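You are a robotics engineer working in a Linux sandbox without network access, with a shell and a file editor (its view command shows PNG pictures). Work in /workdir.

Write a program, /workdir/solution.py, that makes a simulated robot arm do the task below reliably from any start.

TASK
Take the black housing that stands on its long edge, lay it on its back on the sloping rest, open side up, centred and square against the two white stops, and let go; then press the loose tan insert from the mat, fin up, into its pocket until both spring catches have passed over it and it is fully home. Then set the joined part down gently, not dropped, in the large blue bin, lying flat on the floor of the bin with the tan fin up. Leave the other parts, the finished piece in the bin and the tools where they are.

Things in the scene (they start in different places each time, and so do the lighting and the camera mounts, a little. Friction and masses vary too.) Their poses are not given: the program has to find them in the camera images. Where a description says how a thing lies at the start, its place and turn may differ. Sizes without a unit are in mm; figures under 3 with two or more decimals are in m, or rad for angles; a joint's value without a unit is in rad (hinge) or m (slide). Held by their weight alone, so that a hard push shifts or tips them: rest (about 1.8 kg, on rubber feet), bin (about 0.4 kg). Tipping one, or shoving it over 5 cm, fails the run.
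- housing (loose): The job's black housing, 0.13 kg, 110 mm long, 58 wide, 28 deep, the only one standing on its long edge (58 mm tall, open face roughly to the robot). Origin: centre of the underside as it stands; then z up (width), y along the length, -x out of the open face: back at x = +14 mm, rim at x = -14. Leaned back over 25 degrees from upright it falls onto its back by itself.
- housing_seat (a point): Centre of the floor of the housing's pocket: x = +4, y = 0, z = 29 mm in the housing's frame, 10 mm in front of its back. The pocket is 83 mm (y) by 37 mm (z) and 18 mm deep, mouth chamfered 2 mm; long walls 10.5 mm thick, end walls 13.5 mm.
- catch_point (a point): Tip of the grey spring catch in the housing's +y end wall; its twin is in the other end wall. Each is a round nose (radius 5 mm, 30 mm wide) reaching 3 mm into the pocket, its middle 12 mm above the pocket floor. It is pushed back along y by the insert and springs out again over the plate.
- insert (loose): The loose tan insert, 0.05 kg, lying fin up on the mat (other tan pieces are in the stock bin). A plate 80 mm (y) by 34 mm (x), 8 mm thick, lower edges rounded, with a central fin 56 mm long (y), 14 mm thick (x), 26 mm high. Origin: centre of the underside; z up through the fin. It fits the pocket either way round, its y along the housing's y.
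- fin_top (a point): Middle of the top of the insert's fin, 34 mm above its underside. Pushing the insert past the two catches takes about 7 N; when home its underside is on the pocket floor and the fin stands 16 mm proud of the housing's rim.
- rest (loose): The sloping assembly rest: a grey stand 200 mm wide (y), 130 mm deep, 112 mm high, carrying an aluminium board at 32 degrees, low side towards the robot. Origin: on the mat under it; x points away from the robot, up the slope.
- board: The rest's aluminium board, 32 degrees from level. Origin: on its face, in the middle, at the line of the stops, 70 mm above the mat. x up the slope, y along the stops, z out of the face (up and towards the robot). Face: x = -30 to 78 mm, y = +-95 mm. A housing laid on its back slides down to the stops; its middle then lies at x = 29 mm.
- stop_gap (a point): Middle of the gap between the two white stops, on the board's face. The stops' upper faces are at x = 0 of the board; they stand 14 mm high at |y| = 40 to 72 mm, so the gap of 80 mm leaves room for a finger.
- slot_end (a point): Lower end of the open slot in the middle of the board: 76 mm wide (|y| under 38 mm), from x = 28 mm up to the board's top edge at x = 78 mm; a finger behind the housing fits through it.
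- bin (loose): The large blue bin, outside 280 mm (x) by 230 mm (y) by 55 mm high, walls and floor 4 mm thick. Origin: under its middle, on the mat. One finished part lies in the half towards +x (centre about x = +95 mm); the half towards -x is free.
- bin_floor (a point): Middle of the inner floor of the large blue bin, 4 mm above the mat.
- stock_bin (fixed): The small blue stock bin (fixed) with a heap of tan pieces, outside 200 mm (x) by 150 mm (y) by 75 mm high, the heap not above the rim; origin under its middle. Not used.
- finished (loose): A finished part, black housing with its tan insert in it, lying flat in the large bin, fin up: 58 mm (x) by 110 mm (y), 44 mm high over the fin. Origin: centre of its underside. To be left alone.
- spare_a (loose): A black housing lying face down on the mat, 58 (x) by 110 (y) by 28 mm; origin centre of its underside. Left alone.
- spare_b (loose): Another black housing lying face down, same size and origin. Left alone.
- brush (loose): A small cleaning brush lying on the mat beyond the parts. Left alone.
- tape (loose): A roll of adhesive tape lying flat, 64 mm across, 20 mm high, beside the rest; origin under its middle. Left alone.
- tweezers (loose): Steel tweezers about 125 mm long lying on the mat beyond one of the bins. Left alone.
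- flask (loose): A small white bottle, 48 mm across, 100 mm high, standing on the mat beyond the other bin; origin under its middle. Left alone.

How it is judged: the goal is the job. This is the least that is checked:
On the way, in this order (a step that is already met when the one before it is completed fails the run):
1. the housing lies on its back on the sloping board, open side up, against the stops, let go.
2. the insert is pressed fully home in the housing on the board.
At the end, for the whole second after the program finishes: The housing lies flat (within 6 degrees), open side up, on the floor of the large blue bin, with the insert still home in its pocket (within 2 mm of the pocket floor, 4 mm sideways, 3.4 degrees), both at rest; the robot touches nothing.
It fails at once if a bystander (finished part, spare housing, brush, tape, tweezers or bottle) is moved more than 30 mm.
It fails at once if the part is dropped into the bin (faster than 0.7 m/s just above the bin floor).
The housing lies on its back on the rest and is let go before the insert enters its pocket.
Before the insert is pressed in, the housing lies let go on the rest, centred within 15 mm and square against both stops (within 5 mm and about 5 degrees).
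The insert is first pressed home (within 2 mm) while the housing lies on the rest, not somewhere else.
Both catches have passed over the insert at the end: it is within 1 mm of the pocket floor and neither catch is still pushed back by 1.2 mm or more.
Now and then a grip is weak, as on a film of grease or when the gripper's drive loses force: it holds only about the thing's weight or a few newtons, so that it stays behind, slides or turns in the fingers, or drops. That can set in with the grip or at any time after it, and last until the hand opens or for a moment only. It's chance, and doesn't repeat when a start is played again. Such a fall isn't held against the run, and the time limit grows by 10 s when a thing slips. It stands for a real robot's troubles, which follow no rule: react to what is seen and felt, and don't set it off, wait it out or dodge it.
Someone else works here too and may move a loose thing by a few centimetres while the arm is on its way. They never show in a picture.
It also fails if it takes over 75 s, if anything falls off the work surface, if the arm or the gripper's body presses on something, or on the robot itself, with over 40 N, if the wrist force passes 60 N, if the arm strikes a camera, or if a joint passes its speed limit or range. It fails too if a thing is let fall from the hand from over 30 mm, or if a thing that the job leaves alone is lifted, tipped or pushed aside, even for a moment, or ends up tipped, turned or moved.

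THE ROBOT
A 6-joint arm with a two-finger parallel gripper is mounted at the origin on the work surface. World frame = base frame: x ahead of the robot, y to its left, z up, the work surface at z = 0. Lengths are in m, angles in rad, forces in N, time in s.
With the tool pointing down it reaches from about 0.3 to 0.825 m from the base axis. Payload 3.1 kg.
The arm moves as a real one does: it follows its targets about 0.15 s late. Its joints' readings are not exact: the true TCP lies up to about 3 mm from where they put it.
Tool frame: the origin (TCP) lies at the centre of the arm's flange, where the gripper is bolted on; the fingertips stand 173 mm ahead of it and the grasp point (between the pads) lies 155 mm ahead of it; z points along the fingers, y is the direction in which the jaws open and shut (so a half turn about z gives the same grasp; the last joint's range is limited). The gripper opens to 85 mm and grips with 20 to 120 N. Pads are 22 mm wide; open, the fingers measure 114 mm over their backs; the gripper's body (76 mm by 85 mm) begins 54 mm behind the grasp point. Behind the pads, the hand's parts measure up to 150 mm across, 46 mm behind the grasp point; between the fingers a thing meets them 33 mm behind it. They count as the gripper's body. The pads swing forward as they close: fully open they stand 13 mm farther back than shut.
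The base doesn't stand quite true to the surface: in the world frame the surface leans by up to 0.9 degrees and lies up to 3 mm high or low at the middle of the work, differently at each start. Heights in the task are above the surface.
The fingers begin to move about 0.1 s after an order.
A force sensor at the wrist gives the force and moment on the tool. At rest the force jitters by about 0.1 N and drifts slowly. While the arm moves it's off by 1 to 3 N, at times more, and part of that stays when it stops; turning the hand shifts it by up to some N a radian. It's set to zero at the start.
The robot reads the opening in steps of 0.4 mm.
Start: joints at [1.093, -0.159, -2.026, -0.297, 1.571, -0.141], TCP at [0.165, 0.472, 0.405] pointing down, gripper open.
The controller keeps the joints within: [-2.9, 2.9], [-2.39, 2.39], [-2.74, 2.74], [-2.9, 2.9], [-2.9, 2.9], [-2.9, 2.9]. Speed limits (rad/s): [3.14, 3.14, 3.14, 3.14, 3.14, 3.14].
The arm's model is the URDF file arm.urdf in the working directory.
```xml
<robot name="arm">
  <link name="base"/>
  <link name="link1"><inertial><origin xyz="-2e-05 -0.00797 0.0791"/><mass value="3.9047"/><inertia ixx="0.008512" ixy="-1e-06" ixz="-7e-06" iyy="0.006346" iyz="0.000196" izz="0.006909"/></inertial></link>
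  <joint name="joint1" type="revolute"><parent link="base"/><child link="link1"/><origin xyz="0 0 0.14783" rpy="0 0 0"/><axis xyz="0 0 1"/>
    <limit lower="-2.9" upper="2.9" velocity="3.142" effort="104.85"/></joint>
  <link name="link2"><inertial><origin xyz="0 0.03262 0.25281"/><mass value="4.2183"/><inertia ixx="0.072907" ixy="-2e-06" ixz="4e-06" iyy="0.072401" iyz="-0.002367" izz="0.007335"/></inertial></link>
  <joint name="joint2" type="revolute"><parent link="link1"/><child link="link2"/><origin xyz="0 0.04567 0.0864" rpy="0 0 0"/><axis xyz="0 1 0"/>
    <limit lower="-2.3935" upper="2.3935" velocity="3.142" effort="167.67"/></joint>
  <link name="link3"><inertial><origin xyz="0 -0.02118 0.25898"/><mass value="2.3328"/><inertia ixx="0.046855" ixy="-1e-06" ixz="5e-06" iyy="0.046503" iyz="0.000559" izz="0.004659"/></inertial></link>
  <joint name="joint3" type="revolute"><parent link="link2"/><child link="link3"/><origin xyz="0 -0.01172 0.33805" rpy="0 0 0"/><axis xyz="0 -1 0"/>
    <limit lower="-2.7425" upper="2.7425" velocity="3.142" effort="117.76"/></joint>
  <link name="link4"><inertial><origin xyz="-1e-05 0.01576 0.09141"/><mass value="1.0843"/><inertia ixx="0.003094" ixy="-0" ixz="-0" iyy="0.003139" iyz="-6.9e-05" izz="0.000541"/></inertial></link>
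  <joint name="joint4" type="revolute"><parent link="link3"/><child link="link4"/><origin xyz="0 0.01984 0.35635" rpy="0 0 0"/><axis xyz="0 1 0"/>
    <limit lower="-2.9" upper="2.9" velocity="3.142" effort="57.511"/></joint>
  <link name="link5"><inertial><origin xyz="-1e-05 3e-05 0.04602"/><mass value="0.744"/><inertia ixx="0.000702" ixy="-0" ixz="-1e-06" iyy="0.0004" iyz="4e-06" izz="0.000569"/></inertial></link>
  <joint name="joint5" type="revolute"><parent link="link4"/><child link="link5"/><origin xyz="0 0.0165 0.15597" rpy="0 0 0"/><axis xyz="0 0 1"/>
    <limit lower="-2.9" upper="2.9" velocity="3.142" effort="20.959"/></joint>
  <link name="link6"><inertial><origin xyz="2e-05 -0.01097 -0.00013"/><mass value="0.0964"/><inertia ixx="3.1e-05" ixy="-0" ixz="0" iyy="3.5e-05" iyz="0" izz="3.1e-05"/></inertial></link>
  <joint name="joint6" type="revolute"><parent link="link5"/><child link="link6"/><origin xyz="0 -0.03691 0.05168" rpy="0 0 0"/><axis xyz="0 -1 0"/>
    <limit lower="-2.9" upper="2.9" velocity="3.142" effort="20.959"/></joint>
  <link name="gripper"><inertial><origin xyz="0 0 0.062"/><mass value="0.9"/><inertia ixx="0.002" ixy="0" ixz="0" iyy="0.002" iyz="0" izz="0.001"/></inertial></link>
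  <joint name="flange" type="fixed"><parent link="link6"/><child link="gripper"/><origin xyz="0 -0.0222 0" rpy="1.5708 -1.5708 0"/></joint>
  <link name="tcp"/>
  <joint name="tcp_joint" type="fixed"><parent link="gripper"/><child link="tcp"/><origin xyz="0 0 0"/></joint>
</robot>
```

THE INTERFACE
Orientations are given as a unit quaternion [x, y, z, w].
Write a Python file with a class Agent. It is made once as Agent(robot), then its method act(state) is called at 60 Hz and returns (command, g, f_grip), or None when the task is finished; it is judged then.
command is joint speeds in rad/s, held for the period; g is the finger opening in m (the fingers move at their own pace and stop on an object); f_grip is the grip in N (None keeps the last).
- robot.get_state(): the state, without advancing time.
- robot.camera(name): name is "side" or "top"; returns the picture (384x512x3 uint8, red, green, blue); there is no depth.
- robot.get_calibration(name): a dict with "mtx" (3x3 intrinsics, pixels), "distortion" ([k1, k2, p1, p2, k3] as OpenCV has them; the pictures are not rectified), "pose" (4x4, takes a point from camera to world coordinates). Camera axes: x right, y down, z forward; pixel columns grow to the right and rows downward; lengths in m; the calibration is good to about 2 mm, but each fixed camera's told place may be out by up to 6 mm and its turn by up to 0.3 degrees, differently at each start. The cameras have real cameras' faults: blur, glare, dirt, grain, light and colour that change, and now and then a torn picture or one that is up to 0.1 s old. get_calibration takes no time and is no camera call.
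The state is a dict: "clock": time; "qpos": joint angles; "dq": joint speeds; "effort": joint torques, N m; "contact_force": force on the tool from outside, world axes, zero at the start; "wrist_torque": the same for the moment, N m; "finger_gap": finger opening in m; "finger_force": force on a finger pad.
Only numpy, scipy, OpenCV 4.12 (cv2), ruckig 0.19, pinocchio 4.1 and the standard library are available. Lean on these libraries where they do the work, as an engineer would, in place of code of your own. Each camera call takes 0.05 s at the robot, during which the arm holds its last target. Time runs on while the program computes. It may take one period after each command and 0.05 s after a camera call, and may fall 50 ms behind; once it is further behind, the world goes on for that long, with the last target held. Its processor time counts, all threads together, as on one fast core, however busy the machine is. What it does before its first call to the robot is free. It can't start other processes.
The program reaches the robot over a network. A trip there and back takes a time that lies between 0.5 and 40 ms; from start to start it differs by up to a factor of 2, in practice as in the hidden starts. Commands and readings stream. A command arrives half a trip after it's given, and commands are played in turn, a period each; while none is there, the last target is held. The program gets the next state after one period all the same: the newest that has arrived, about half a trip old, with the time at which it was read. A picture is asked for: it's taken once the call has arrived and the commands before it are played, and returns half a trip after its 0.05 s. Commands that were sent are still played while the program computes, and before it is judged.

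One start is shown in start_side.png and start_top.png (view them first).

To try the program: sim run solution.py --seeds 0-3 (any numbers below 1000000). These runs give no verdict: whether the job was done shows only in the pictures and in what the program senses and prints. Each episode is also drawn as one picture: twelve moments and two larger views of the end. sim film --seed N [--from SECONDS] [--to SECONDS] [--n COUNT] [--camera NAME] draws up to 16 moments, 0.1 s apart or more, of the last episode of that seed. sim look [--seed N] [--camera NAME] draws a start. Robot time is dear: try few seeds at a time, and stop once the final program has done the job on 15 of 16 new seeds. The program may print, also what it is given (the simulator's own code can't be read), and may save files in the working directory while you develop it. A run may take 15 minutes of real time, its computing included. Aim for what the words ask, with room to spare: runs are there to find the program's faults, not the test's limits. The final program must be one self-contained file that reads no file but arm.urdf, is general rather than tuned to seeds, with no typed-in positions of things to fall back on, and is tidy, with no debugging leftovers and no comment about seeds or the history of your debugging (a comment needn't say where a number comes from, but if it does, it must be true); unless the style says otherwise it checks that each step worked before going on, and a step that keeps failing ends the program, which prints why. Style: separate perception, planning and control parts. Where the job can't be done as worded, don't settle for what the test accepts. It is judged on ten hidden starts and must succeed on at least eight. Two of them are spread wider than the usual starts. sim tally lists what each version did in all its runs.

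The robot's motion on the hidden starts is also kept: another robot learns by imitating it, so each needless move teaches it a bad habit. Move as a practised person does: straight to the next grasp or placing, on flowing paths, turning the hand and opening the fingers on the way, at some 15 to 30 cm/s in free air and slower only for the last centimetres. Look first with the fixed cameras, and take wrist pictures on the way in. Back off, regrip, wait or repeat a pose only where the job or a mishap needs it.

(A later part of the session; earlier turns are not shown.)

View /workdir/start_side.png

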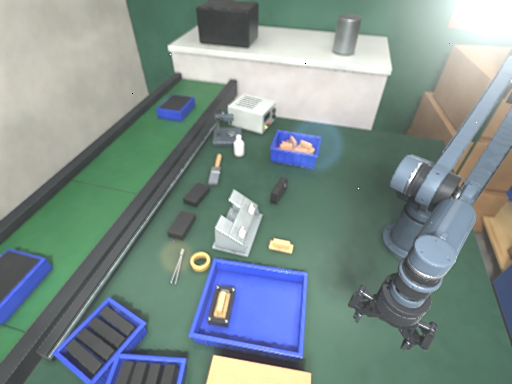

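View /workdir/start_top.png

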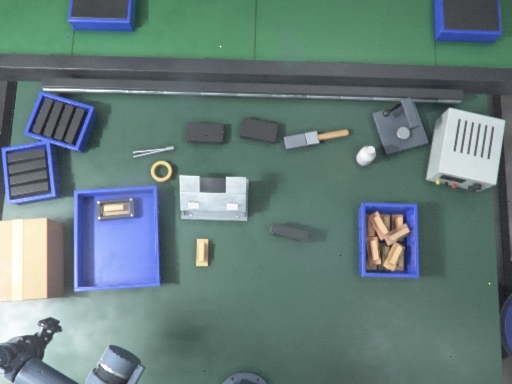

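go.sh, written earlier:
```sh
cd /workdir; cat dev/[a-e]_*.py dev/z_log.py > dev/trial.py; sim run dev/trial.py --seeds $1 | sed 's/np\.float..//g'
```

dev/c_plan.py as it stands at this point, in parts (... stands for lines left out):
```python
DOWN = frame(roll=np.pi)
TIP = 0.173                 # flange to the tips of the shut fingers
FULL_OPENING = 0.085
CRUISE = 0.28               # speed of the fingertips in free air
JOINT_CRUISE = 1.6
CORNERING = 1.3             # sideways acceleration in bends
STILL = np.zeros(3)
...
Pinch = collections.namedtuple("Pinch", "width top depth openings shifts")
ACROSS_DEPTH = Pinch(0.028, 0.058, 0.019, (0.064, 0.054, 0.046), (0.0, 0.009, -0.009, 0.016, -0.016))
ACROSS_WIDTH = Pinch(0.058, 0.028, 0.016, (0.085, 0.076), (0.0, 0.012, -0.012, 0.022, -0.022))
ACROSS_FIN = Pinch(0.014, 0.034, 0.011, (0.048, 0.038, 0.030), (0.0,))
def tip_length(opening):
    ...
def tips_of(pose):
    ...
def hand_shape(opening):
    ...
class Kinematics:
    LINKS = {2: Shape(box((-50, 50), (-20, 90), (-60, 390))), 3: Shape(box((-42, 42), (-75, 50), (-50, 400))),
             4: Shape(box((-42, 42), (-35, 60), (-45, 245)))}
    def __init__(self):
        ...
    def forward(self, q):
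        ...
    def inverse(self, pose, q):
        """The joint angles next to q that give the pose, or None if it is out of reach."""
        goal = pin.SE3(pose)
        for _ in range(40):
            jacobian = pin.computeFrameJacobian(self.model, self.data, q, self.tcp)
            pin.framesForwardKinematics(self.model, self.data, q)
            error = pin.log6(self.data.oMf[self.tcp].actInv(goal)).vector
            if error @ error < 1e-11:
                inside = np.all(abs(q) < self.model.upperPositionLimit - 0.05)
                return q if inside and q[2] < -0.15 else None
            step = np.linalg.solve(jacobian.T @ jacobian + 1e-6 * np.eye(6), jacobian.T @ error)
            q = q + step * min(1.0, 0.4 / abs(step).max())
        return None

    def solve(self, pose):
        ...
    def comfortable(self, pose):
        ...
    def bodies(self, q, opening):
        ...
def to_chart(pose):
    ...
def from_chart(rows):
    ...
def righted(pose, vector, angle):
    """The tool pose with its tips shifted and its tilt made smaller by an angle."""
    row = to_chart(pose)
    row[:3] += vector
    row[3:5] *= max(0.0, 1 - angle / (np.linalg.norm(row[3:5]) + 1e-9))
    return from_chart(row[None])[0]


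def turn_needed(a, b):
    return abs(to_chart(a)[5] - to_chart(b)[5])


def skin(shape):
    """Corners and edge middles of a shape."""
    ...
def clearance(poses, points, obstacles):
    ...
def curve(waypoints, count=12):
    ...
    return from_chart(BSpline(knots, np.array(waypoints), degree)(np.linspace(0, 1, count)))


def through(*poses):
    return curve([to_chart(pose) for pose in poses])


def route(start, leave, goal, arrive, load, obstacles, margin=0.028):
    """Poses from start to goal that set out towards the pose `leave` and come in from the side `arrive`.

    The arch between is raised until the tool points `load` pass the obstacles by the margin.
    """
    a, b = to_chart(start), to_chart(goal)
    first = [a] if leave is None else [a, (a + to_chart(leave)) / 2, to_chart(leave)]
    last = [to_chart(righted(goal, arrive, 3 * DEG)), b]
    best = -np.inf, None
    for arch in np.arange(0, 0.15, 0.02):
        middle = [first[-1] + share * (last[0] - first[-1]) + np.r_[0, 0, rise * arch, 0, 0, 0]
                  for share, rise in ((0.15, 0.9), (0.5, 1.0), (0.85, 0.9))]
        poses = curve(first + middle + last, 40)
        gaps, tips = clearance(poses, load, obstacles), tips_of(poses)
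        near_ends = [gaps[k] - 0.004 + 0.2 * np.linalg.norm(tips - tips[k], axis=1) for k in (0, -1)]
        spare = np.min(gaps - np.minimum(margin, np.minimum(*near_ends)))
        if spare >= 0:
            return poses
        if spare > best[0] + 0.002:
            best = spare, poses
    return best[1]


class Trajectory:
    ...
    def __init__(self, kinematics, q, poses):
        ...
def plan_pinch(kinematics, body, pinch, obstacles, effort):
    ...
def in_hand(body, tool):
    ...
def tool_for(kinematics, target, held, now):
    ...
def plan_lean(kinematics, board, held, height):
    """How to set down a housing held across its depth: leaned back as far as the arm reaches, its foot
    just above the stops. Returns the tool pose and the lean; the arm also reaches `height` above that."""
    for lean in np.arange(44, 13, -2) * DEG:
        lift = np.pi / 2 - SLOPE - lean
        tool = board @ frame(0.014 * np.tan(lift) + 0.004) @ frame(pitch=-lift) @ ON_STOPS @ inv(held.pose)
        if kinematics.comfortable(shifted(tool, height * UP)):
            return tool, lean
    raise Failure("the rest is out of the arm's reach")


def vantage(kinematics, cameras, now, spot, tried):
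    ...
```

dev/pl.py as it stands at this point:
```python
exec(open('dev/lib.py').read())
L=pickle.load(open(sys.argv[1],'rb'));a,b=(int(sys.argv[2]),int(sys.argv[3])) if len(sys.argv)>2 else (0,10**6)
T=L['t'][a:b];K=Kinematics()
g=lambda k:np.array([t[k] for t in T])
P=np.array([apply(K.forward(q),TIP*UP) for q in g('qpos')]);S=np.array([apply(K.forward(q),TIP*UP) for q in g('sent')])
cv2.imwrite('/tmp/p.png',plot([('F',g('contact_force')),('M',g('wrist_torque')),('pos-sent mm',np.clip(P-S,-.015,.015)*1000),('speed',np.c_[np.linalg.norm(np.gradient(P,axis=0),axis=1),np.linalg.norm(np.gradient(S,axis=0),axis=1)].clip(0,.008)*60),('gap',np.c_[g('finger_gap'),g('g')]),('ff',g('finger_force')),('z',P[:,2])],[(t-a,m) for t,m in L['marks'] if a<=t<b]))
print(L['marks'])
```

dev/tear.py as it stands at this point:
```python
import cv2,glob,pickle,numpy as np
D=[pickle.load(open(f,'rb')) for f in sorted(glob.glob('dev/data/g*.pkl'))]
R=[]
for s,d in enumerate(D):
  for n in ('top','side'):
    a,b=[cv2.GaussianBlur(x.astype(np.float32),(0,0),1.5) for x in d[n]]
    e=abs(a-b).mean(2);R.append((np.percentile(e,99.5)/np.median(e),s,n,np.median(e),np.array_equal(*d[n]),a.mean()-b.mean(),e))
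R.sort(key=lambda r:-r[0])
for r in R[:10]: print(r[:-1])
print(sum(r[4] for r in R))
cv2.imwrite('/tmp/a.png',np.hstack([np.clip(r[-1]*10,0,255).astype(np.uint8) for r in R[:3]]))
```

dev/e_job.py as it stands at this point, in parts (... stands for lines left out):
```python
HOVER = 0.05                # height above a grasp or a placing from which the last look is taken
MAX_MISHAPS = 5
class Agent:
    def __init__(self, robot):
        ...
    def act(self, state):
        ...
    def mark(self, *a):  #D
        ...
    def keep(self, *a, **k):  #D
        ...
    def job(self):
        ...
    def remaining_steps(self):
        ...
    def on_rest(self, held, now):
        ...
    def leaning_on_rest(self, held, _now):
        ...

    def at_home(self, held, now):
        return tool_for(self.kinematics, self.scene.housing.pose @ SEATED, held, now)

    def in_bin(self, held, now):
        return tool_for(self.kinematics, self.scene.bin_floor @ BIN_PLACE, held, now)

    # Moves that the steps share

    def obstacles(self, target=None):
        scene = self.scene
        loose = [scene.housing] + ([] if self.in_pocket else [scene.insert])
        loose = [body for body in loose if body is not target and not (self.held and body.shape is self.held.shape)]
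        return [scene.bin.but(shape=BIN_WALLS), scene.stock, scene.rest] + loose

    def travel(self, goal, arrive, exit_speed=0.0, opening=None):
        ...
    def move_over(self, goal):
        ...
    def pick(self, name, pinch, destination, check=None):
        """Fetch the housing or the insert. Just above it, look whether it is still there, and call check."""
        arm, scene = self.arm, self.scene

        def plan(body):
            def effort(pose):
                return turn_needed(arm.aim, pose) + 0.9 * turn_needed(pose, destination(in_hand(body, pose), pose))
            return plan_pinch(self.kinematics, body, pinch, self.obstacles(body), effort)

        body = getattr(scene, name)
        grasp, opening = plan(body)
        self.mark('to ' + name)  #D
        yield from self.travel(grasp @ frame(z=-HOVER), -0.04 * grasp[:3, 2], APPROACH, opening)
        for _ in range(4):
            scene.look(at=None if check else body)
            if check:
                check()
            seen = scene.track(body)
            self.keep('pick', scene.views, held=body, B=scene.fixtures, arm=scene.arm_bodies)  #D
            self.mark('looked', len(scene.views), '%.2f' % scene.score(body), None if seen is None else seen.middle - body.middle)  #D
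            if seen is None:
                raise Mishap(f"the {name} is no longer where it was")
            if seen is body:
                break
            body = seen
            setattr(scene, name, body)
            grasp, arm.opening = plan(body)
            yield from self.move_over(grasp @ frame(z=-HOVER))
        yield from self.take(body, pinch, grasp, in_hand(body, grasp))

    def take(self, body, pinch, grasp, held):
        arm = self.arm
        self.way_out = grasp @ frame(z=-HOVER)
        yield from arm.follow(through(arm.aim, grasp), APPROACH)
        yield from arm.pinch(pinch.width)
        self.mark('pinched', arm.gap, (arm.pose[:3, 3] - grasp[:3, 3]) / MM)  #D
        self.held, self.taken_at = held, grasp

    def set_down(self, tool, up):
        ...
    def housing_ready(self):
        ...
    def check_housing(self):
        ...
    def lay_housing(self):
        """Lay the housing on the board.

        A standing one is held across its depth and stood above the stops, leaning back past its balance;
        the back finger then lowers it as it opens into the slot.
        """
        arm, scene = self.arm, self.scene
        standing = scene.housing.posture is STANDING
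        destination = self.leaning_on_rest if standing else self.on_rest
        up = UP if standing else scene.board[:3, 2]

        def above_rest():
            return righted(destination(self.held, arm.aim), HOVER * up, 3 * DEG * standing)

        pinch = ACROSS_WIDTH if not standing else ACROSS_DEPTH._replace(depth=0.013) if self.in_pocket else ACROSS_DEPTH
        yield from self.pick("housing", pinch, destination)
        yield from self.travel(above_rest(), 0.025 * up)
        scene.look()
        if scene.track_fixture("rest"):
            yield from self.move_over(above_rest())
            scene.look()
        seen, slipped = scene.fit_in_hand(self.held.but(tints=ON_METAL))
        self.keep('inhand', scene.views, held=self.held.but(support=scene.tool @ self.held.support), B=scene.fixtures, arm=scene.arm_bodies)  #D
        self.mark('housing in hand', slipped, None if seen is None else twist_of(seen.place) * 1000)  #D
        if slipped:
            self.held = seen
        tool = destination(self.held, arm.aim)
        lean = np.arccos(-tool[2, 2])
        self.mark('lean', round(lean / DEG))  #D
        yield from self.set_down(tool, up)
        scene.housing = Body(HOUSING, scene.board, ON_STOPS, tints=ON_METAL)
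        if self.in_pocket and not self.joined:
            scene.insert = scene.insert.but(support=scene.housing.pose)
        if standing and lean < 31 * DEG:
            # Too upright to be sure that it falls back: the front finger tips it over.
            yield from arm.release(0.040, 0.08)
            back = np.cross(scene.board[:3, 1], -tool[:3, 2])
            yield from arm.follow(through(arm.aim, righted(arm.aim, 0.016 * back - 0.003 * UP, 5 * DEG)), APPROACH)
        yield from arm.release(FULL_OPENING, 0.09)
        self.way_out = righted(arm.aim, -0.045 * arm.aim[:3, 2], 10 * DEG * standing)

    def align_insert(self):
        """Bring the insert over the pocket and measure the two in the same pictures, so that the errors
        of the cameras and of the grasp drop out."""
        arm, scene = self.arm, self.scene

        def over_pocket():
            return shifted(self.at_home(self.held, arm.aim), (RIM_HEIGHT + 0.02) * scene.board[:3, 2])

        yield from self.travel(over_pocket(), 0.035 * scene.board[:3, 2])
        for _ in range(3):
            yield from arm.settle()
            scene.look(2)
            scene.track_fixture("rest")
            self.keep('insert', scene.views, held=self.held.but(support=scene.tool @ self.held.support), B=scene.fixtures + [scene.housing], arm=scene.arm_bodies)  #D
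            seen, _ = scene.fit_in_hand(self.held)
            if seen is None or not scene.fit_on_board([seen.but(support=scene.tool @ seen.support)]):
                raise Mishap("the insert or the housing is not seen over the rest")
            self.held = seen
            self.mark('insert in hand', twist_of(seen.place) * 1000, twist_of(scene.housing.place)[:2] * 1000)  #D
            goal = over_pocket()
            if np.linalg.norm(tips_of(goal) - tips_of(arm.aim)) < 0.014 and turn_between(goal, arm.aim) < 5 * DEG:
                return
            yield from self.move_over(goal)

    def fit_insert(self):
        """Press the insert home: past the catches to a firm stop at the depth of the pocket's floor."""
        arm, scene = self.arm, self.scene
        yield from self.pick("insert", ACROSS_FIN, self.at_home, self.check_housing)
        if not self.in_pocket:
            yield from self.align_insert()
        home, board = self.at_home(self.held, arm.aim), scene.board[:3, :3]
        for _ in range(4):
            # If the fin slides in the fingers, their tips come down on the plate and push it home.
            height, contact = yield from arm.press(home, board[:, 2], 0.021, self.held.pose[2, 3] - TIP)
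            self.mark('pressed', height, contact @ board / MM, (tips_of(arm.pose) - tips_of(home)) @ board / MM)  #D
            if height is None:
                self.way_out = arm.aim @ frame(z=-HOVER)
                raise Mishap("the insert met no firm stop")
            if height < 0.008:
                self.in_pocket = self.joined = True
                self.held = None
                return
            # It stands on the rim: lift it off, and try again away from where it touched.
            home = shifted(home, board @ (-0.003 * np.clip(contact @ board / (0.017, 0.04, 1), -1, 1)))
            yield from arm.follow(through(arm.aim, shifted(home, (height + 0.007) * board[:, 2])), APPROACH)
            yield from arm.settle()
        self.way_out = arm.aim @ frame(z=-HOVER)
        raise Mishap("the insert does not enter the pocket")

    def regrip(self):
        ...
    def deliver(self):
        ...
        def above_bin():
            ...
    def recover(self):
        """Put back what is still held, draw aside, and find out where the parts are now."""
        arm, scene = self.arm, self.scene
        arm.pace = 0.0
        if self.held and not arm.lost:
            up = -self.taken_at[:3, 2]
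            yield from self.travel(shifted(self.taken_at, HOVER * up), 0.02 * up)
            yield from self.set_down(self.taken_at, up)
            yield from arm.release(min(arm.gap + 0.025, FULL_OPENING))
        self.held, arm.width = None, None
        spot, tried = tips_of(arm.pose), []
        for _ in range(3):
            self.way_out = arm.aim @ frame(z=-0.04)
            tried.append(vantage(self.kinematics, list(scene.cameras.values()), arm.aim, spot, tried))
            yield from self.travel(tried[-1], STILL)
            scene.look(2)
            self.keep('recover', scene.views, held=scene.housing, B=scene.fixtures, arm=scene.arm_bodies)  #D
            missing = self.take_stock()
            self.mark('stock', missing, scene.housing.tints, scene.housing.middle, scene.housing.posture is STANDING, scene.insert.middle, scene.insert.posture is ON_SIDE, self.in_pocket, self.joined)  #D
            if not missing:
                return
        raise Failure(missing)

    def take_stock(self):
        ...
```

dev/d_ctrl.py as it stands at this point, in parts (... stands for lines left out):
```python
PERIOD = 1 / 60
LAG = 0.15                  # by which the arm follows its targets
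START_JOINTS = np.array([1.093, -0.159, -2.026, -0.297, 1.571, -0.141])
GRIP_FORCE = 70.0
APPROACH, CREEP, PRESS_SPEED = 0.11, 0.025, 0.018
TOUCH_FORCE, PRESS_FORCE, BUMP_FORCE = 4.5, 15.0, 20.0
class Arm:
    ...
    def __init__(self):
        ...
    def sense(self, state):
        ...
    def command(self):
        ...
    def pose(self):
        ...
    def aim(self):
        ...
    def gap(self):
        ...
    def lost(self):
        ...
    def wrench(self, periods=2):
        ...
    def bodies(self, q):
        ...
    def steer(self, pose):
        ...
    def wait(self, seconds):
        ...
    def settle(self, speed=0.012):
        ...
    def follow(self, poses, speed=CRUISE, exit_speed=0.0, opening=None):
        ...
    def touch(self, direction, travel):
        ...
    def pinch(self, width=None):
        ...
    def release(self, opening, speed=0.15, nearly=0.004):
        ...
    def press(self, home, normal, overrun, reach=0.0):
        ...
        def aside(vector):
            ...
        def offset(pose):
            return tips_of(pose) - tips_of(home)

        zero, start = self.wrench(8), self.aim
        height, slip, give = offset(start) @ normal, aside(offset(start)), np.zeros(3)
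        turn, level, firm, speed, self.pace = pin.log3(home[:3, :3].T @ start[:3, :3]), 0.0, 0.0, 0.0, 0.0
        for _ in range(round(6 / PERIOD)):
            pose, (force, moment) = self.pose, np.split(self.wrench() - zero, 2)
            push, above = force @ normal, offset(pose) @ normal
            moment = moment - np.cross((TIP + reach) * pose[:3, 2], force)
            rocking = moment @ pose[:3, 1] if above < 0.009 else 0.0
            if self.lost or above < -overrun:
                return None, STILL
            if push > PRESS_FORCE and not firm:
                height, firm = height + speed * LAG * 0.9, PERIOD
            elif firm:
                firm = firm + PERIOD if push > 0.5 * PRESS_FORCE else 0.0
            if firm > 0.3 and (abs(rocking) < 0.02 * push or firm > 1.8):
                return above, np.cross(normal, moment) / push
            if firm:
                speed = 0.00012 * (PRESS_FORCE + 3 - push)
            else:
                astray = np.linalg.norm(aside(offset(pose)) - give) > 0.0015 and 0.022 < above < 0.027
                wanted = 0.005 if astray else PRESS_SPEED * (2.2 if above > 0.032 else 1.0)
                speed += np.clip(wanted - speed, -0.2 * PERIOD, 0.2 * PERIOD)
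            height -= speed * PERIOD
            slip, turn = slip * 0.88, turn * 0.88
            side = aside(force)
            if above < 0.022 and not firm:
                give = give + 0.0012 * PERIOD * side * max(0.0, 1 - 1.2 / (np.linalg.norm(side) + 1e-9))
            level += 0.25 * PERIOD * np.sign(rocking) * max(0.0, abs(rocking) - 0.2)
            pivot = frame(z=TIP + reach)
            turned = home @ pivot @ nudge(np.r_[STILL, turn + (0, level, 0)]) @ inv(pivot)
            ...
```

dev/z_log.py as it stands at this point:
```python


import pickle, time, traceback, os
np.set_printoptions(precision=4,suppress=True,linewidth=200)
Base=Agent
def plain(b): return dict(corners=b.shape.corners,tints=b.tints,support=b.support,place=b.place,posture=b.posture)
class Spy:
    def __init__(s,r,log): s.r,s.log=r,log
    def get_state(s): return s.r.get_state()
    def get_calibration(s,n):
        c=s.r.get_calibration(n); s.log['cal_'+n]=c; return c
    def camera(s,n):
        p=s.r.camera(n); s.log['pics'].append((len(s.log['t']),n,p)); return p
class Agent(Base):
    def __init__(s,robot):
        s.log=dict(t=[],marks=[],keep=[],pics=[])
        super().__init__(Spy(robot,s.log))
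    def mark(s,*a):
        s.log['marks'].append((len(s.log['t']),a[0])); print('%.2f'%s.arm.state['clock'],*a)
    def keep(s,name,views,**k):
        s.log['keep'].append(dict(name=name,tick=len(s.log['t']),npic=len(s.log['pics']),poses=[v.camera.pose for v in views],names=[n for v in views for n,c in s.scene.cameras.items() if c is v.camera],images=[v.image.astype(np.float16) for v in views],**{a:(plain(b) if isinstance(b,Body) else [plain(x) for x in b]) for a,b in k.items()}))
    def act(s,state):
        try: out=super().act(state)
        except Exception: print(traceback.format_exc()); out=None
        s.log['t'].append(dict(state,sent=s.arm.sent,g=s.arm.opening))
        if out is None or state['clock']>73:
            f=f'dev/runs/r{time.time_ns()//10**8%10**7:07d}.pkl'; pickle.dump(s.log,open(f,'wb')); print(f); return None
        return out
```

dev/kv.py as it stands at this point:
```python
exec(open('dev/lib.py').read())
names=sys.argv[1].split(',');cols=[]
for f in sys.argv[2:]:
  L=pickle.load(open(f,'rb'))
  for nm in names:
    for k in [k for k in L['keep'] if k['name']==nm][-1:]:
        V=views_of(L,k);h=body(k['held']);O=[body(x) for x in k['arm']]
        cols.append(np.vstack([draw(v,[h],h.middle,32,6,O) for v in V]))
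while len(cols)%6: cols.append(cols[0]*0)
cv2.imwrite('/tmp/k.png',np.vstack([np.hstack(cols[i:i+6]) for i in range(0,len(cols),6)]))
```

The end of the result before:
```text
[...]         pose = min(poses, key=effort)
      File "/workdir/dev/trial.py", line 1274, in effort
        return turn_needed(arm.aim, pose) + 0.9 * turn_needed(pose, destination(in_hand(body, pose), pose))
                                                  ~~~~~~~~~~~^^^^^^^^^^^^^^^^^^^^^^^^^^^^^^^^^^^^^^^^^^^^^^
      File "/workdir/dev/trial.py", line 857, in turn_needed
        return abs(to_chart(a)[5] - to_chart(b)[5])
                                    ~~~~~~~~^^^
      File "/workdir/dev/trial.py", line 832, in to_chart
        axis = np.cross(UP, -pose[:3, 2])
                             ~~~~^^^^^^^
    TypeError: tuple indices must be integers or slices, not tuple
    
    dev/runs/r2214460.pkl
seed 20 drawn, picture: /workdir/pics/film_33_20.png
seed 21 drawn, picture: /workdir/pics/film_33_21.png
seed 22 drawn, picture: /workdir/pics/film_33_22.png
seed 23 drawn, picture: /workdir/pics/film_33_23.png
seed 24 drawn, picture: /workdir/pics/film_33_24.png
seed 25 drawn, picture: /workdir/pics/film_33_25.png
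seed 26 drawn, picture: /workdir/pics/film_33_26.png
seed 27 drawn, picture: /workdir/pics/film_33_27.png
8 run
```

```bash
cd /workdir; wc -l dev/[a-e]_*.py; python - <<'E'
s=open('dev/c_plan.py').read()
s=s.replace("            return tool, lean\n","            return tool\n").replace("Returns the tool pose and the lean; the arm also reaches `height` above that.","Returns the tool pose; the arm also reaches `height` above it.")
open('dev/c_plan.py','w').write(s)
E
cat > dev/dry.py <<'E'
exec(open('dev/lib.py').read()); exec(open('dev/e_job.py').read())
import traceback
d=pickle.load(open(sorted(glob.glob('dev/data/g*.pkl'))[0],'rb'))
class R:
    def get_calibration(s,n): return d['cal_'+n]
def layout(rng,w):
    U=lambda a,b:(a+b)/2+(b-a)/2*w*rng.uniform(-1,1)
    while 1:
        s=rng.choice([-1,1]);s2=rng.choice([-1,1]);P=lambda x,y,a:inv(LEVEL)@frame(x,y,yaw=a*DEG)
        B=[Body(BIN,LEVEL,P(U(.41,.56),s*U(.34,.44) if s>0 else -U(.35,.5),U(-7,7)),tints=('blue',)),Body(STOCK,LEVEL,P(U(.42,.56),-s*U(.32,.42),U(-8,8))),Body(REST,LEVEL,P(U(.51,.71),U(-.12,.1),U(-12,12))),
           Body(HOUSING,LEVEL,P(U(.39,.55),s2*U(.05,.31),U(-42,42)),STANDING,ON_MAT),Body(INSERT,LEVEL,P(U(.34,.55),-s2*U(.05,.28),rng.uniform(-90,90)),tints=TAN)]
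        if all(b.distance(apply(a.pose,skin(a.shape))).min()>0.02 and a.distance(apply(b.pose,skin(b.shape))).min()>0.02 for a,b in itertools.combinations(B,2)): return B
def one(k):
    rng=np.random.default_rng(k);B=layout(rng,float(sys.argv[2]));A=Agent(R());S=A.scene;arm=A.arm
    def survey(): S.bin,S.stock,S.rest,S.housing,S.insert=B
    S.survey=survey;S.look=lambda *a,**k:None;S.track=lambda b:b;S.fit_on_board=lambda *a:True;S.fit_in_hand=lambda h:(h,False);S.joined_in_bin=lambda:True;S.score=lambda b:0;S.tool=np.eye(4)
    M=[];A.mark=lambda *a:M.append(a)
    def touch(dr,tr):
        yield from arm.follow(through(arm.aim,shifted(arm.aim,0.014*dr)),CREEP);return True
    def press(home,n,o,r):
        yield from arm.follow(through(arm.aim,home),PRESS_SPEED);return 0,STILL
    def pinch(w):
        arm.opening=w;yield from arm.wait(.4);arm.width=w
    def recover(): raise Failure('mishap');yield
    arm.touch,arm.press,arm.pinch,A.recover=touch,press,pinch,recover
    q=START_JOINTS.copy();s=q.copy();g=.085;t=0;worst=(1,'');vmax=0;Q=[];tips=[]
    try:
      while 1:
        o=A.act(dict(clock=t,qpos=q,dq=q*0,contact_force=np.zeros(3),wrist_torque=np.zeros(3),finger_gap=g,finger_force=0))
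        if o is None: break
        s=s+o[0]*PERIOD;q=q+(s-q)*0.17;g+=np.clip(o[1]-g,-.0025,.0025);t+=PERIOD;vmax=max(vmax,abs(o[0]).max());Q.append(q)
        if len(Q)%3==0:
            T=arm.kinematics.forward(q);pts=skin(hand_shape(g));O=[S.bin.but(shape=BIN_WALLS),S.stock,S.rest]
            c=clearance(T[None],pts,O)[0]
            if A.held and np.linalg.norm(tips_of(T)-apply(S.board,np.array([.03,0,.03])))>0.07: c=min(c,clearance(T[None],apply(A.held.pose,skin(A.held.shape)),O)[0])
            if c<worst[0]: worst=(c,M[-1][0],round(t,1))
    except Exception: traceback.print_exc()
    Q=np.array(Q)
    return k,round(t,1),'%.3f'%worst[0],worst[1:],'v%.2f'%vmax,'q6 %.2f q3 %.2f %.2f'%(abs(Q[:,5]).max(),Q[:,2].min(),Q[:,2].max()),[m[1] for m in M if m[0]=='lean'],S.board[:2,3],M[-1][0] if M else ''
from multiprocessing import Pool
for r in Pool(4).map(one,range(int(sys.argv[1]))): print(*r)
E
OMP_NUM_THREADS=1 python dev/dry.py 60 1.3
```

```text
  175 dev/a_geom.py
  569 dev/b_perc.py
  232 dev/c_plan.py
  185 dev/d_ctrl.py
  341 dev/e_job.py
 1502 total
Giving up: a part lies out of the arm's reach.
Giving up: a part lies out of the arm's reach.
Giving up: a part lies out of the arm's reach.
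Giving up: a part lies out of the arm's reach.
Giving up: a part lies out of the arm's reach.
Giving up: a part lies out of the arm's reach.
Giving up: a part lies out of the arm's reach.
Giving up: a part lies out of the arm's reach.
At 10.6 s: the way there is out of the arm's reach.
Giving up: mishap.
Giving up: a part lies out of the arm's reach.
Giving up: a part lies out of the arm's reach.
Giving up: a part lies out of the arm's reach.
0 21.5 0.012 ('pressed', 17.0) v1.57 q6 2.36 q3 -2.62 -0.51 [38] [ 0.65  -0.002] touch
1 21.1 0.012 ('pressed', 16.8) v1.54 q6 1.63 q3 -2.46 -0.53 [24] [0.715 0.12 ] touch
2 23.0 0.012 ('pinched', 18.0) v1.51 q6 2.61 q3 -2.57 -0.54 [26] [0.713 0.013] touch
3 21.4 0.012 ('pinched', 17.0) v1.56 q6 1.98 q3 -2.58 -1.23 [44] [0.502 0.061] touch
4 20.6 0.012 ('pinched', 16.1) v1.41 q6 2.38 q3 -2.52 -1.05 [44] [ 0.532 -0.044] touch
5 20.2 0.012 ('pinched', 15.9) v1.55 q6 2.35 q3 -2.49 -0.45 [40] [ 0.642 -0.028] touch
6 21.9 0.012 ('pressed', 17.6) v1.49 q6 2.16 q3 -2.65 -1.04 [44] [ 0.538 -0.124] touch
7 20.6 0.012 ('pinched', 16.3) v1.54 q6 2.26 q3 -2.46 -0.53 [32] [0.674 0.075] touch
8 22.0 0.012 ('pinched', 17.3) v1.55 q6 1.94 q3 -2.55 -0.87 [44] [ 0.557 -0.122] touch
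9 8.9 0.020 ('touch', 7.7) v1.41 q6 1.42 q3 -2.46 -0.56 [24] [0.717 0.095] touch
10 21.7 0.012 ('pinched', 17.3) v1.47 q6 1.87 q3 -2.55 -0.54 [26] [ 0.712 -0.003] touch
11 21.5 0.012 ('pinched', 16.5) v1.48 q6 2.51 q3 -2.63 -1.19 [44] [0.494 0.117] touch
12 22.6 0.012 ('pinched', 17.6) v1.56 q6 1.99 q3 -2.59 -0.44 [32] [ 0.679 -0.144] touch
13 6.9 0.018 ('touch', 6.3) v1.52 q6 2.11 q3 -2.50 -0.61 [44] [0.601 0.053] touch
14 20.3 0.012 ('pinched', 15.5) v1.56 q6 2.65 q3 -2.33 -0.48 [38] [ 0.646 -0.02 ] touch
15 22.1 0.012 ('pressed', 17.1) v1.46 q6 2.68 q3 -2.54 -0.52 [26] [0.712 0.062] touch
16 20.7 0.012 ('pinched', 16.3) v1.54 q6 2.40 q3 -2.58 -0.96 [44] [ 0.551 -0.064] touch
17 20.1 0.012 ('pinched', 15.9) v1.53 q6 2.52 q3 -2.61 -0.53 [44] [ 0.591 -0.144] touch
18 21.3 0.012 ('pinched', 16.6) v1.55 q6 2.46 q3 -2.56 -0.46 [36] [ 0.65  -0.112] touch
19 7.7 0.018 ('creep', 7.1) v1.53 q6 2.13 q3 -2.50 -0.85 [44] [ 0.572 -0.12 ] touch
20 8.3 0.020 ('touch', 7.1) v1.51 q6 1.58 q3 -2.43 -0.48 [26] [0.716 0.046] touch
21 20.4 0.012 ('pinched', 15.7) v1.53 q6 2.06 q3 -2.49 -0.51 [36] [0.659 0.024] touch
22 22.3 0.012 ('pinched', 17.3) v1.54 q6 2.48 q3 -2.58 -0.56 [30] [ 0.678 -0.139] touch
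23 21.8 0.012 ('pinched', 16.7) v1.55 q6 2.52 q3 -2.26 -0.51 [32] [0.682 0.121] touch
24 10.6 0.018 ('creep', 7.0) v1.32 q6 1.76 q3 -2.58 -1.29 [44] [0.483 0.056] pinched
25 20.1 0.012 ('pressed', 15.7) v1.57 q6 2.60 q3 -2.52 -0.56 [44] [ 0.605 -0.01 ] touch
26 22.4 0.012 ('pressed', 17.4) v1.55 q6 2.48 q3 -2.57 -0.48 [28] [0.703 0.123] touch
27 6.6 0.010 ('looked', 2.3) v1.39 q6 1.93 q3 -2.29 -0.94 [44] [0.55  0.066] touch
28 20.8 0.012 ('pressed', 16.5) v1.52 q6 2.33 q3 -2.51 -0.48 [30] [0.685 0.129] touch
29 8.6 0.020 ('touch', 7.4) v1.46 q6 1.94 q3 -2.49 -0.56 [24] [0.711 0.127] touch
30 20.2 0.012 ('pinched', 15.7) v1.52 q6 1.68 q3 -2.51 -0.52 [32] [0.678 0.007] touch
31 22.2 0.012 ('pinched', 17.7) v1.57 q6 2.64 q3 -2.51 -0.49 [42] [ 0.617 -0.085] touch
32 20.1 0.012 ('pressed', 15.9) v1.54 q6 1.85 q3 -2.59 -0.74 [44] [0.58  0.074] touch
33 20.8 0.012 ('pinched', 16.0) v1.48 q6 1.55 q3 -2.41 -0.53 [28] [ 0.696 -0.091] touch
34 21.0 0.012 ('pinched', 16.7) v1.43 q6 2.38 q3 -2.40 -0.51 [26] [ 0.705 -0.149] touch
35 22.5 0.012 ('pinched', 17.3) v1.52 q6 1.41 q3 -2.58 -0.55 [28] [0.697 0.074] touch
36 21.5 0.012 ('pressed', 16.8) v1.53 q6 2.52 q3 -2.53 -0.49 [30] [ 0.688 -0.079] touch
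37 8.2 0.019 ('touch', 7.0) v1.52 q6 2.43 q3 -2.48 -0.52 [26] [0.719 0.072] touch
38 20.6 0.012 ('pinched', 15.9) v1.56 q6 2.61 q3 -2.60 -0.69 [44] [ 0.589 -0.028] touch
39 21.3 0.012 ('pinched', 16.8) v1.50 q6 1.64 q3 -2.39 -0.56 [38] [0.639 0.012] touch
40 7.0 0.018 ('creep', 6.3) v1.54 q6 1.89 q3 -2.61 -0.98 [44] [0.548 0.017] touch
41 21.5 0.012 ('pinched', 16.6) v1.53 q6 2.07 q3 -2.44 -0.51 [28] [ 0.7   -0.125] touch
42 22.4 0.012 ('pinched', 17.2) v1.54 q6 2.68 q3 -2.41 -0.50 [30] [0.692 0.073] touch
43 23.7 0.012 ('pinched', 18.5) v1.44 q6 2.43 q3 -2.59 -0.47 [28] [0.706 0.137] touch
44 21.0 0.011 ('looked', 10.1) v1.45 q6 2.05 q3 -2.47 -0.96 [44] [0.548 0.04 ] touch
45 7.8 0.018 ('creep', 7.1) v1.56 q6 1.52 q3 -2.51 -0.46 [42] [ 0.613 -0.115] touch
46 20.9 0.012 ('pinched', 16.2) v1.56 q6 2.59 q3 -2.51 -0.55 [38] [ 0.64  -0.059] touch
47 9.2 0.019 ('touch', 8.0) v1.48 q6 1.78 q3 -2.61 -0.48 [30] [0.686 0.111] touch
48 20.5 0.012 ('pressed', 16.1) v1.47 q6 2.67 q3 -2.45 -0.55 [30] [ 0.671 -0.146] touch
49 22.2 0.012 ('pinched', 17.6) v1.53 q6 2.55 q3 -2.52 -0.55 [28] [ 0.7   -0.135] touch
50 20.9 0.012 ('pressed', 16.0) v1.54 q6 2.29 q3 -2.56 -0.72 [44] [0.578 0.099] touch
51 21.1 0.012 ('pinched', 16.7) v1.53 q6 2.59 q3 -2.68 -1.28 [44] [ 0.474 -0.124] touch
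52 21.6 0.012 ('pressed', 16.8) v1.51 q6 2.33 q3 -2.68 -1.43 [44] [ 0.465 -0.088] touch
53 20.2 0.012 ('pinched', 16.2) v1.56 q6 2.45 q3 -2.53 -0.53 [36] [0.64 0.13] touch
54 20.0 0.012 ('pinched', 15.9) v1.55 q6 2.25 q3 -2.47 -0.54 [34] [ 0.659 -0.095] touch
55 21.3 0.012 ('pressed', 16.4) v1.54 q6 1.58 q3 -2.44 -0.49 [38] [0.64  0.081] touch
56 21.4 0.009 ('looked', 2.4) v1.31 q6 1.92 q3 -2.59 -0.94 [44] [0.554 0.018] touch
57 20.7 0.011 ('looked', 10.1) v1.57 q6 2.45 q3 -2.58 -0.44 [44] [ 0.613 -0.053] touch
58 7.9 0.018 ('touch', 7.2) v1.39 q6 1.93 q3 -2.55 -1.06 [44] [ 0.536 -0.059] touch
59 21.4 0.009 ('to insert', 7.9) v1.55 q6 2.07 q3 -2.54 -0.81 [44] [ 0.566 -0.097] touch
```

```bash
cd /workdir; python - <<'E'
s=open('dev/c_plan.py').read()
s=s.replace("upperPositionLimit - 0.05","upperPositionLimit - 0.03")
s=s.replace('''def route(start, leave''','''def bowed(row, radius):
    """The chart row, moved away from the base if its tips are nearer to it than the radius."""
    return np.r_[row[:2] * max(1.0, radius / np.hypot(*row[:2])), row[2:]]


def route(start, leave''')
s=s.replace('''    The arch between is raised until the tool points `load` pass the obstacles by the margin.''','''    The stretch between keeps clear of the base, where the elbow would fold up, and is arched until the
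    tool points `load` pass the obstacles by the margin.''')
s=s.replace('''    best = -np.inf, None
    for arch in np.arange(0, 0.15, 0.02):
        middle = [first[-1] + share * (last[0] - first[-1]) + np.r_[0, 0, rise * arch, 0, 0, 0]
                  for share, rise in ((0.15, 0.9), (0.5, 1.0), (0.85, 0.9))]
        poses = curve(first + middle + last, 40)
''','''    ends = np.array([first[-1], last[0]])
    middle = []
    for share in (0.15, 0.5, 0.85):
        row, radius = (1 - share, share) @ ends, (1 - share, share) @ np.hypot(*ends.T[:2])
        outward_tilt = max(0.0, np.cross(np.r_[row[3:5], 0], UP)[:2] @ -row[:2] / radius)
        middle.append(bowed(row, min(radius, 0.39 + 0.2 * outward_tilt)))
    best = -np.inf, None
    for arch in np.arange(0, 0.15, 0.02):
        poses = curve(first + list(middle + np.outer((0.9, 1.0, 0.9), np.r_[arch * UP, STILL])) + last, 40)
''')
open('dev/c_plan.py','w').write(s)
s=open('dev/dry.py').read()
s=s.replace("        if all(b.dist","        if min(np.hypot(*b.middle[:2]) for b in B)>0.38 and all(b.dist")
open('dev/dry.py','w').write(s)
E
OMP_NUM_THREADS=1 python dev/dry.py 160 1.3 | awk '$2<15 || $3<0.009 || /At|Giv|Err/'; sed -n 60,175p dev/a_geom.py | grep -c .
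```

```text
At 10.7 s: the way there is out of the arm's reach.
Giving up: mishap.
45 10.7 0.018 ('creep', 7.0) v1.57 q6 2.60 q3 -2.63 -1.36 [44] [0.463 0.069] pinched
147 21.9 0.004 ('looked', 10.7) v1.54 q6 2.61 q3 -2.44 -0.47 [44] [ 0.618 -0.043] touch
157 20.7 0.005 ('looked', 9.8) v1.54 q6 2.67 q3 -2.56 -0.53 [36] [0.647 0.091] touch
90
```

```bash
cd /workdir; sed -i 's/yield from self.travel(over_pocket(), 0.035 \* scene.board\[:3, 2\])/yield from self.travel(over_pocket(), 0.035 * UP)/' dev/e_job.py; OMP_NUM_THREADS=1 python dev/dry.py 160 1.3 | awk '$2<15 || $3<0.009 || /At|Giv|Err/'; bash dev/go.sh 20-21
```

```text
147 21.9 0.004 ('looked', 10.7) v1.54 q6 2.61 q3 -2.44 -0.47 [44] [ 0.618 -0.043] touch
157 20.8 0.005 ('looked', 9.8) v1.54 q6 2.67 q3 -2.56 -0.53 [36] [0.647 0.091] touch
seed 20: stopped at 48.83 s: the program stopped with an error, or used up its computing time (48.83 s, 4.83 s of it while the program computed)
  peaks (forces smoothed over 0.04 s; joint_speed as a share of its limit): {'wrist_N': 11.87, 'joint_speed': 0.49}; upsets: ['housing was moved 26 mm at 1.8 s']
  printed:
    Traceback (most recent call last):
      File "/workdir/dev/trial.py", line 1539, in act
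        f=f'dev/runs/r{time.time_ns()//10**8%10**7:07d}.pkl'; pickle.dump(s.log,open(f,'wb')); print(f); return None
                                                              ~~~~~~~~~~~^^^^^^^^^^^^^^^^^^^^
    OSError: [Errno 27] File too large
    0.82 to housing
    2.83 looked 1 0.24 [-0.0203  0.0195 -0.0004]
    3.48 looked 2 0.43 [0. 0. 0.]
    4.71 pinched 0.026424 [ 0.7877 -0.769   1.0165]
    6.99 housing in hand False [ 2.1957  0.0097 -3.2729 -0.4555 -0.0529 13.0687]
    6.99 lean 43
    7.70 creep
    8.27 touch [-0.1511 -0.1037  3.3047]
    8.98 to insert
    10.77 on board [29.     -3.6917] 0.63
    10.77 looked 2 0.70 [0. 0. 0.]
    11.96 pinched 0.012110999999999999 [ 0.1766 -0.0593  0.5965]
    At 12.0 s: the way there is out of the arm's reach.
    13.31 creep
    13.99 touch [-0.0219 -0.1661  0.5555]
    15.78 stock None ('dark',) [ 0.4716 -0.1192  0.0974] False [ 0.3741 -0.2547  0.0158] False False False
    15.78 to insert
    18.27 on board [29.     -3.8511] 0.64
    18.27 looked 2 0.69 [0. 0. 0.]
    19.41 pinched 0.012110999999999999 [1.0787 0.7231 0.7361]
    At 19.4 s: the way there is out of the arm's reach.
    20.76 creep
    21.86 touch [ 0.2017 -0.0327 -9.9143]
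    23.68 stock None ('dark',) [ 0.4716 -0.1191  0.0974] False [ 0.3645 -0.2642  0.0156] False False False
    23.68 to insert
    25.97 on board [29.     -3.8082] 0.64
    25.97 looked 2 0.68 [0. 0. 0.]
    27.09 pinched 0.012110999999999999 [1.0835 0.6924 0.7549]
    At 27.1 s: the way there is out of the arm's reach.
    28.44 creep
    29.11 touch [-0.0233  0.0489  0.6914]
    30.89 stock None ('dark',) [ 0.4716 -0.1194  0.0974] False [ 0.3604 -0.2694  0.0156] False False False
    30.89 to insert
    33.06 on board [29.     -3.8109] 0.60
    33.06 looked 2 0.67 [0. 0. 0.]
    34.20 pinched 0.012110999999999999 [1.1405 0.7949 0.6944]
    At 34.2 s: the way there is out of the arm's reach.
    35.55 creep
    36.22 touch [-0.0344  0.0534  0.6264]
    38.00 stock None ('dark',) [ 0.4716 -0.1193  0.0974] False [ 0.3564 -0.2743  0.0155] False False False
    38.00 to insert
    40.27 on board [29.     -3.6966] 0.61
    40.27 looked 2 0.68 [0. 0. 0.]
    41.47 pinched 0.012110999999999999 [0.7614 0.4618 0.5666]
    At 41.5 s: the way there is out of the arm's reach.
    42.82 creep
    43.52 touch [ 0.1886 -0.1421  0.4923]
    45.30 stock None ('dark',) [ 0.4716 -0.1193  0.0974] False [ 0.353  -0.2801  0.0155] False False False
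    45.30 to insert
    47.69 on board [29.     -3.6823] 0.59
    47.69 looked 2 0.69 [0. 0. 0.]
    48.83 pinched 0.012110999999999999 [1.1848 0.7837 0.7035]
    At 48.8 s: the way there is out of the arm's reach.
    Giving up: a step keeps going wrong.
seed 21: ran (23.8 s, 1.14 s of it while the program computed)
  peaks (forces smoothed over 0.04 s; joint_speed as a share of its limit): {'wrist_N': 20.88, 'joint_speed': 0.45}
  printed:
    0.72 to housing
    2.57 looked 1 0.14 [0. 0. 0.]
    3.67 pinched 0.026424 [ 0.3263 -0.3718  0.5714]
    5.44 housing in hand False [ 1.6036  5.0308  1.2943 -0.0162  0.6609 -6.5507]
    5.44 lean 44
    6.26 creep
    6.94 touch [-0.2666  0.0415  0.6442]
    7.67 to insert
    9.34 on board [29.      0.7802] 0.37
    9.34 looked 2 0.61 [0. 0. 0.]
    10.77 pinched 0.012110999999999999 [ 0.0393 -0.1878  0.2725]
    12.87 insert in hand [ 3.1228 -2.4055  1.3252  0.0683  0.5561 14.3341] [29.      1.5292]
    15.68 pressed 0.0005096010038730929 [-16.3044 -10.8059  -0.    ] [ 1.6431 -0.072   0.5096]
    17.48 pinched 0.056518 [-0.5745  1.6692  0.4053]
    20.62 creep
    21.13 touch [ 0.2617 -0.3507  5.6686]
    dev/runs/r2217517.pkl
seed 20 drawn, picture: /workdir/pics/film_35_20.png
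seed 21 drawn, picture: /workdir/pics/film_35_21.png
2 run
```

```bash
cd /workdir; python - <<'E'
s=open('dev/c_plan.py').read()
s=s.replace('''def turn_needed''','''def eased(kinematics, pose):
    """The tool pose, tilted less if that is needed to keep the elbow from folding up near the base."""
    for angle in np.arange(0, 21, 2) * DEG:
        q = kinematics.solve(righted(pose, STILL, angle))
        if q is not None and q[2] > -2.67:
            return righted(pose, STILL, angle)
    return pose


def turn_needed''').replace("upperPositionLimit - 0.03","upperPositionLimit - 0.015").replace("righted(goal, arrive, 3 * DEG)","righted(goal, arrive, 4 * DEG)")
open('dev/c_plan.py','w').write(s)
s=open('dev/d_ctrl.py').read()
s=s.replace("slip, turn = slip * 0.88, turn * 0.88","slip = slip * 0.88")
s=s.replace('''            turned = home @ pivot @ nudge(np.r_[STILL, turn + (0, level, 0)]) @ inv(pivot)''','''            share = np.clip((height - 0.01) / max(first_height - 0.01, 0.005), 0, 1)
            turned = home @ pivot @ nudge(np.r_[STILL, share * turn + (0, level, 0)]) @ inv(pivot)''')
s=s.replace('''            return tips_of(pose) - tips_of(home)

        zero, start = self.wrench(8), self.aim
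        height, slip, give = offset(start) @ normal, aside(offset(start)), np.zeros(3)
''','''            return (pose @ pivot - home @ pivot)[:3, 3]

        zero, start, pivot = self.wrench(8), self.aim, frame(z=TIP + reach)
        height = first_height = offset(start) @ normal
        slip, give = aside(offset(start)), np.zeros(3)
''').replace("            pivot = frame(z=TIP + reach)\n","")
open('dev/d_ctrl.py','w').write(s)
s=open('dev/e_job.py').read()
s=s.replace("            return shifted(self.at_home(self.held, arm.aim), (RIM_HEIGHT + 0.02) * scene.board[:3, 2])","            rise = (RIM_HEIGHT + 0.02) * scene.board[:3, 2]\n            return eased(self.kinematics, shifted(self.at_home(self.held, arm.aim), rise))")
s=s.replace("self.way_out = grasp @ frame(z=-HOVER)","self.way_out = self.above(grasp)").replace("self.way_out = arm.aim @ frame(z=-HOVER)","self.way_out = self.above(arm.aim)").replace("self.way_out = arm.aim @ frame(z=-0.04)","self.way_out = self.above(arm.aim)")
s=s.replace("self.travel(grasp @ frame(z=-HOVER), -0.04 * grasp[:3, 2], APPROACH, opening)","self.travel(self.above(grasp), 0.04 * UP, APPROACH, opening)").replace("self.move_over(grasp @ frame(z=-HOVER))","self.move_over(self.above(grasp))")
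s=s.replace("""            yield from self.travel(shifted(self.taken_at, HOVER * up), 0.02 * up)""","""            yield from self.travel(self.above(self.taken_at), 0.02 * UP)""")
s=s.replace("""            return righted(destination(self.held, arm.aim), HOVER * up, 3 * DEG * standing)""","""            tool = destination(self.held, arm.aim)
            return righted(tool, HOVER * UP, 3 * DEG) if standing else self.above(tool)""").replace("self.travel(above_rest(), 0.025 * up)","self.travel(above_rest(), 0.025 * UP)")
s=s.replace('''    # Moves that the steps share
''','''    def above(self, tool):
        return eased(self.kinematics, tool @ frame(z=-HOVER))

    # Moves that the steps share
''')
open('dev/e_job.py','w').write(s)
s=open('dev/z_log.py').read()
s=s.replace("v.image.astype(np.float16)","v.image.round().astype(np.uint8)").replace("s.log['pics'].append((len(s.log['t']),n,p)); return p","len(s.log['pics'])<6 and s.log['pics'].append((len(s.log['t']),n,p)); return p")
open('dev/z_log.py','w').write(s)
s=open('dev/dry.py').read()
s=s.replace("U(.51,.71)","U(.48,.71)")
open('dev/dry.py','w').write(s)
E
OMP_NUM_THREADS=1 python dev/dry.py 240 1.3 | awk '$2<15 || $3<0.009 || /At|Giv|Err/'; find dev/runs -size +60M -delete; ls -laS dev/runs | head -4
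cat > dev/kv.py <<'E'
exec(open('dev/lib.py').read())
names=sys.argv[1].split(',');cols=[]
for f in sys.argv[2:]:
  L=pickle.load(open(f,'rb'))
  for k in [k for k in L['keep'] if k['name'] in names or names==['all']]:
        V=views_of(L,k);h=body(k['held']);O=[body(x) for x in k['arm']]
        im=np.vstack([draw(v,[h],h.middle,32,5,O) for v in (V*2)[:2]]);cv2.putText(im,k['name'],(5,15),0,0.5,(0,255,255));cols.append(im)
while len(cols)%7: cols.append(cols[0]*0)
cv2.imwrite('/tmp/k.png',np.vstack([np.hstack(cols[i:i+7]) for i in range(0,len(cols),7)]))
E
python dev/kv.py all dev/runs/r2217517.pkl
```

View /tmp/k.png

```text
At 12.1 s: the way there is out of the arm's reach.
Giving up: mishap.
45 21.2 0.007 ('looked', 10.4) v1.50 q6 1.39 q3 -2.59 -1.21 [44] [ 0.504 -0.068] touch
51 21.6 0.008 ('looked', 10.2) v1.49 q6 2.33 q3 -2.62 -1.30 [44] [0.482 0.127] touch
52 12.1 0.018 ('creep', 6.5) v1.51 q6 1.91 q3 -2.65 -1.56 [44] [ 0.431 -0.088] insert in hand
147 21.8 0.004 ('looked', 10.6) v1.51 q6 2.61 q3 -2.44 -0.58 [44] [ 0.607 -0.043] touch
157 20.8 0.005 ('looked', 9.8) v1.55 q6 2.67 q3 -2.56 -0.47 [38] [0.641 0.091] touch
164 20.4 -0.001 ('looked', 2.4) v1.38 q6 2.36 q3 -2.45 -0.92 [44] [0.555 0.011] touch
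183 20.9 -0.002 ('looked', 9.5) v1.46 q6 2.30 q3 -2.51 -1.05 [44] [ 0.534 -0.053] touch
185 20.4 0.006 ('looked', 9.1) v1.44 q6 2.39 q3 -2.44 -0.80 [44] [ 0.567 -0.12 ] touch
203 21.6 -0.001 ('pinched', 10.8) v1.50 q6 2.23 q3 -2.17 -0.53 [26] [0.713 0.124] touch
231 20.1 0.002 ('looked', 9.0) v1.52 q6 1.57 q3 -2.44 -0.78 [44] [ 0.578 -0.022] touch
total 189644
-rw-r--r-- 1 agent agent 32535127 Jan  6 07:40 r2212238.pkl
-rw-r--r-- 1 agent agent 32530327 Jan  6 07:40 r2212258.pkl
-rw-r--r-- 1 agent agent 27154789 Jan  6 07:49 r2217517.pkl
```

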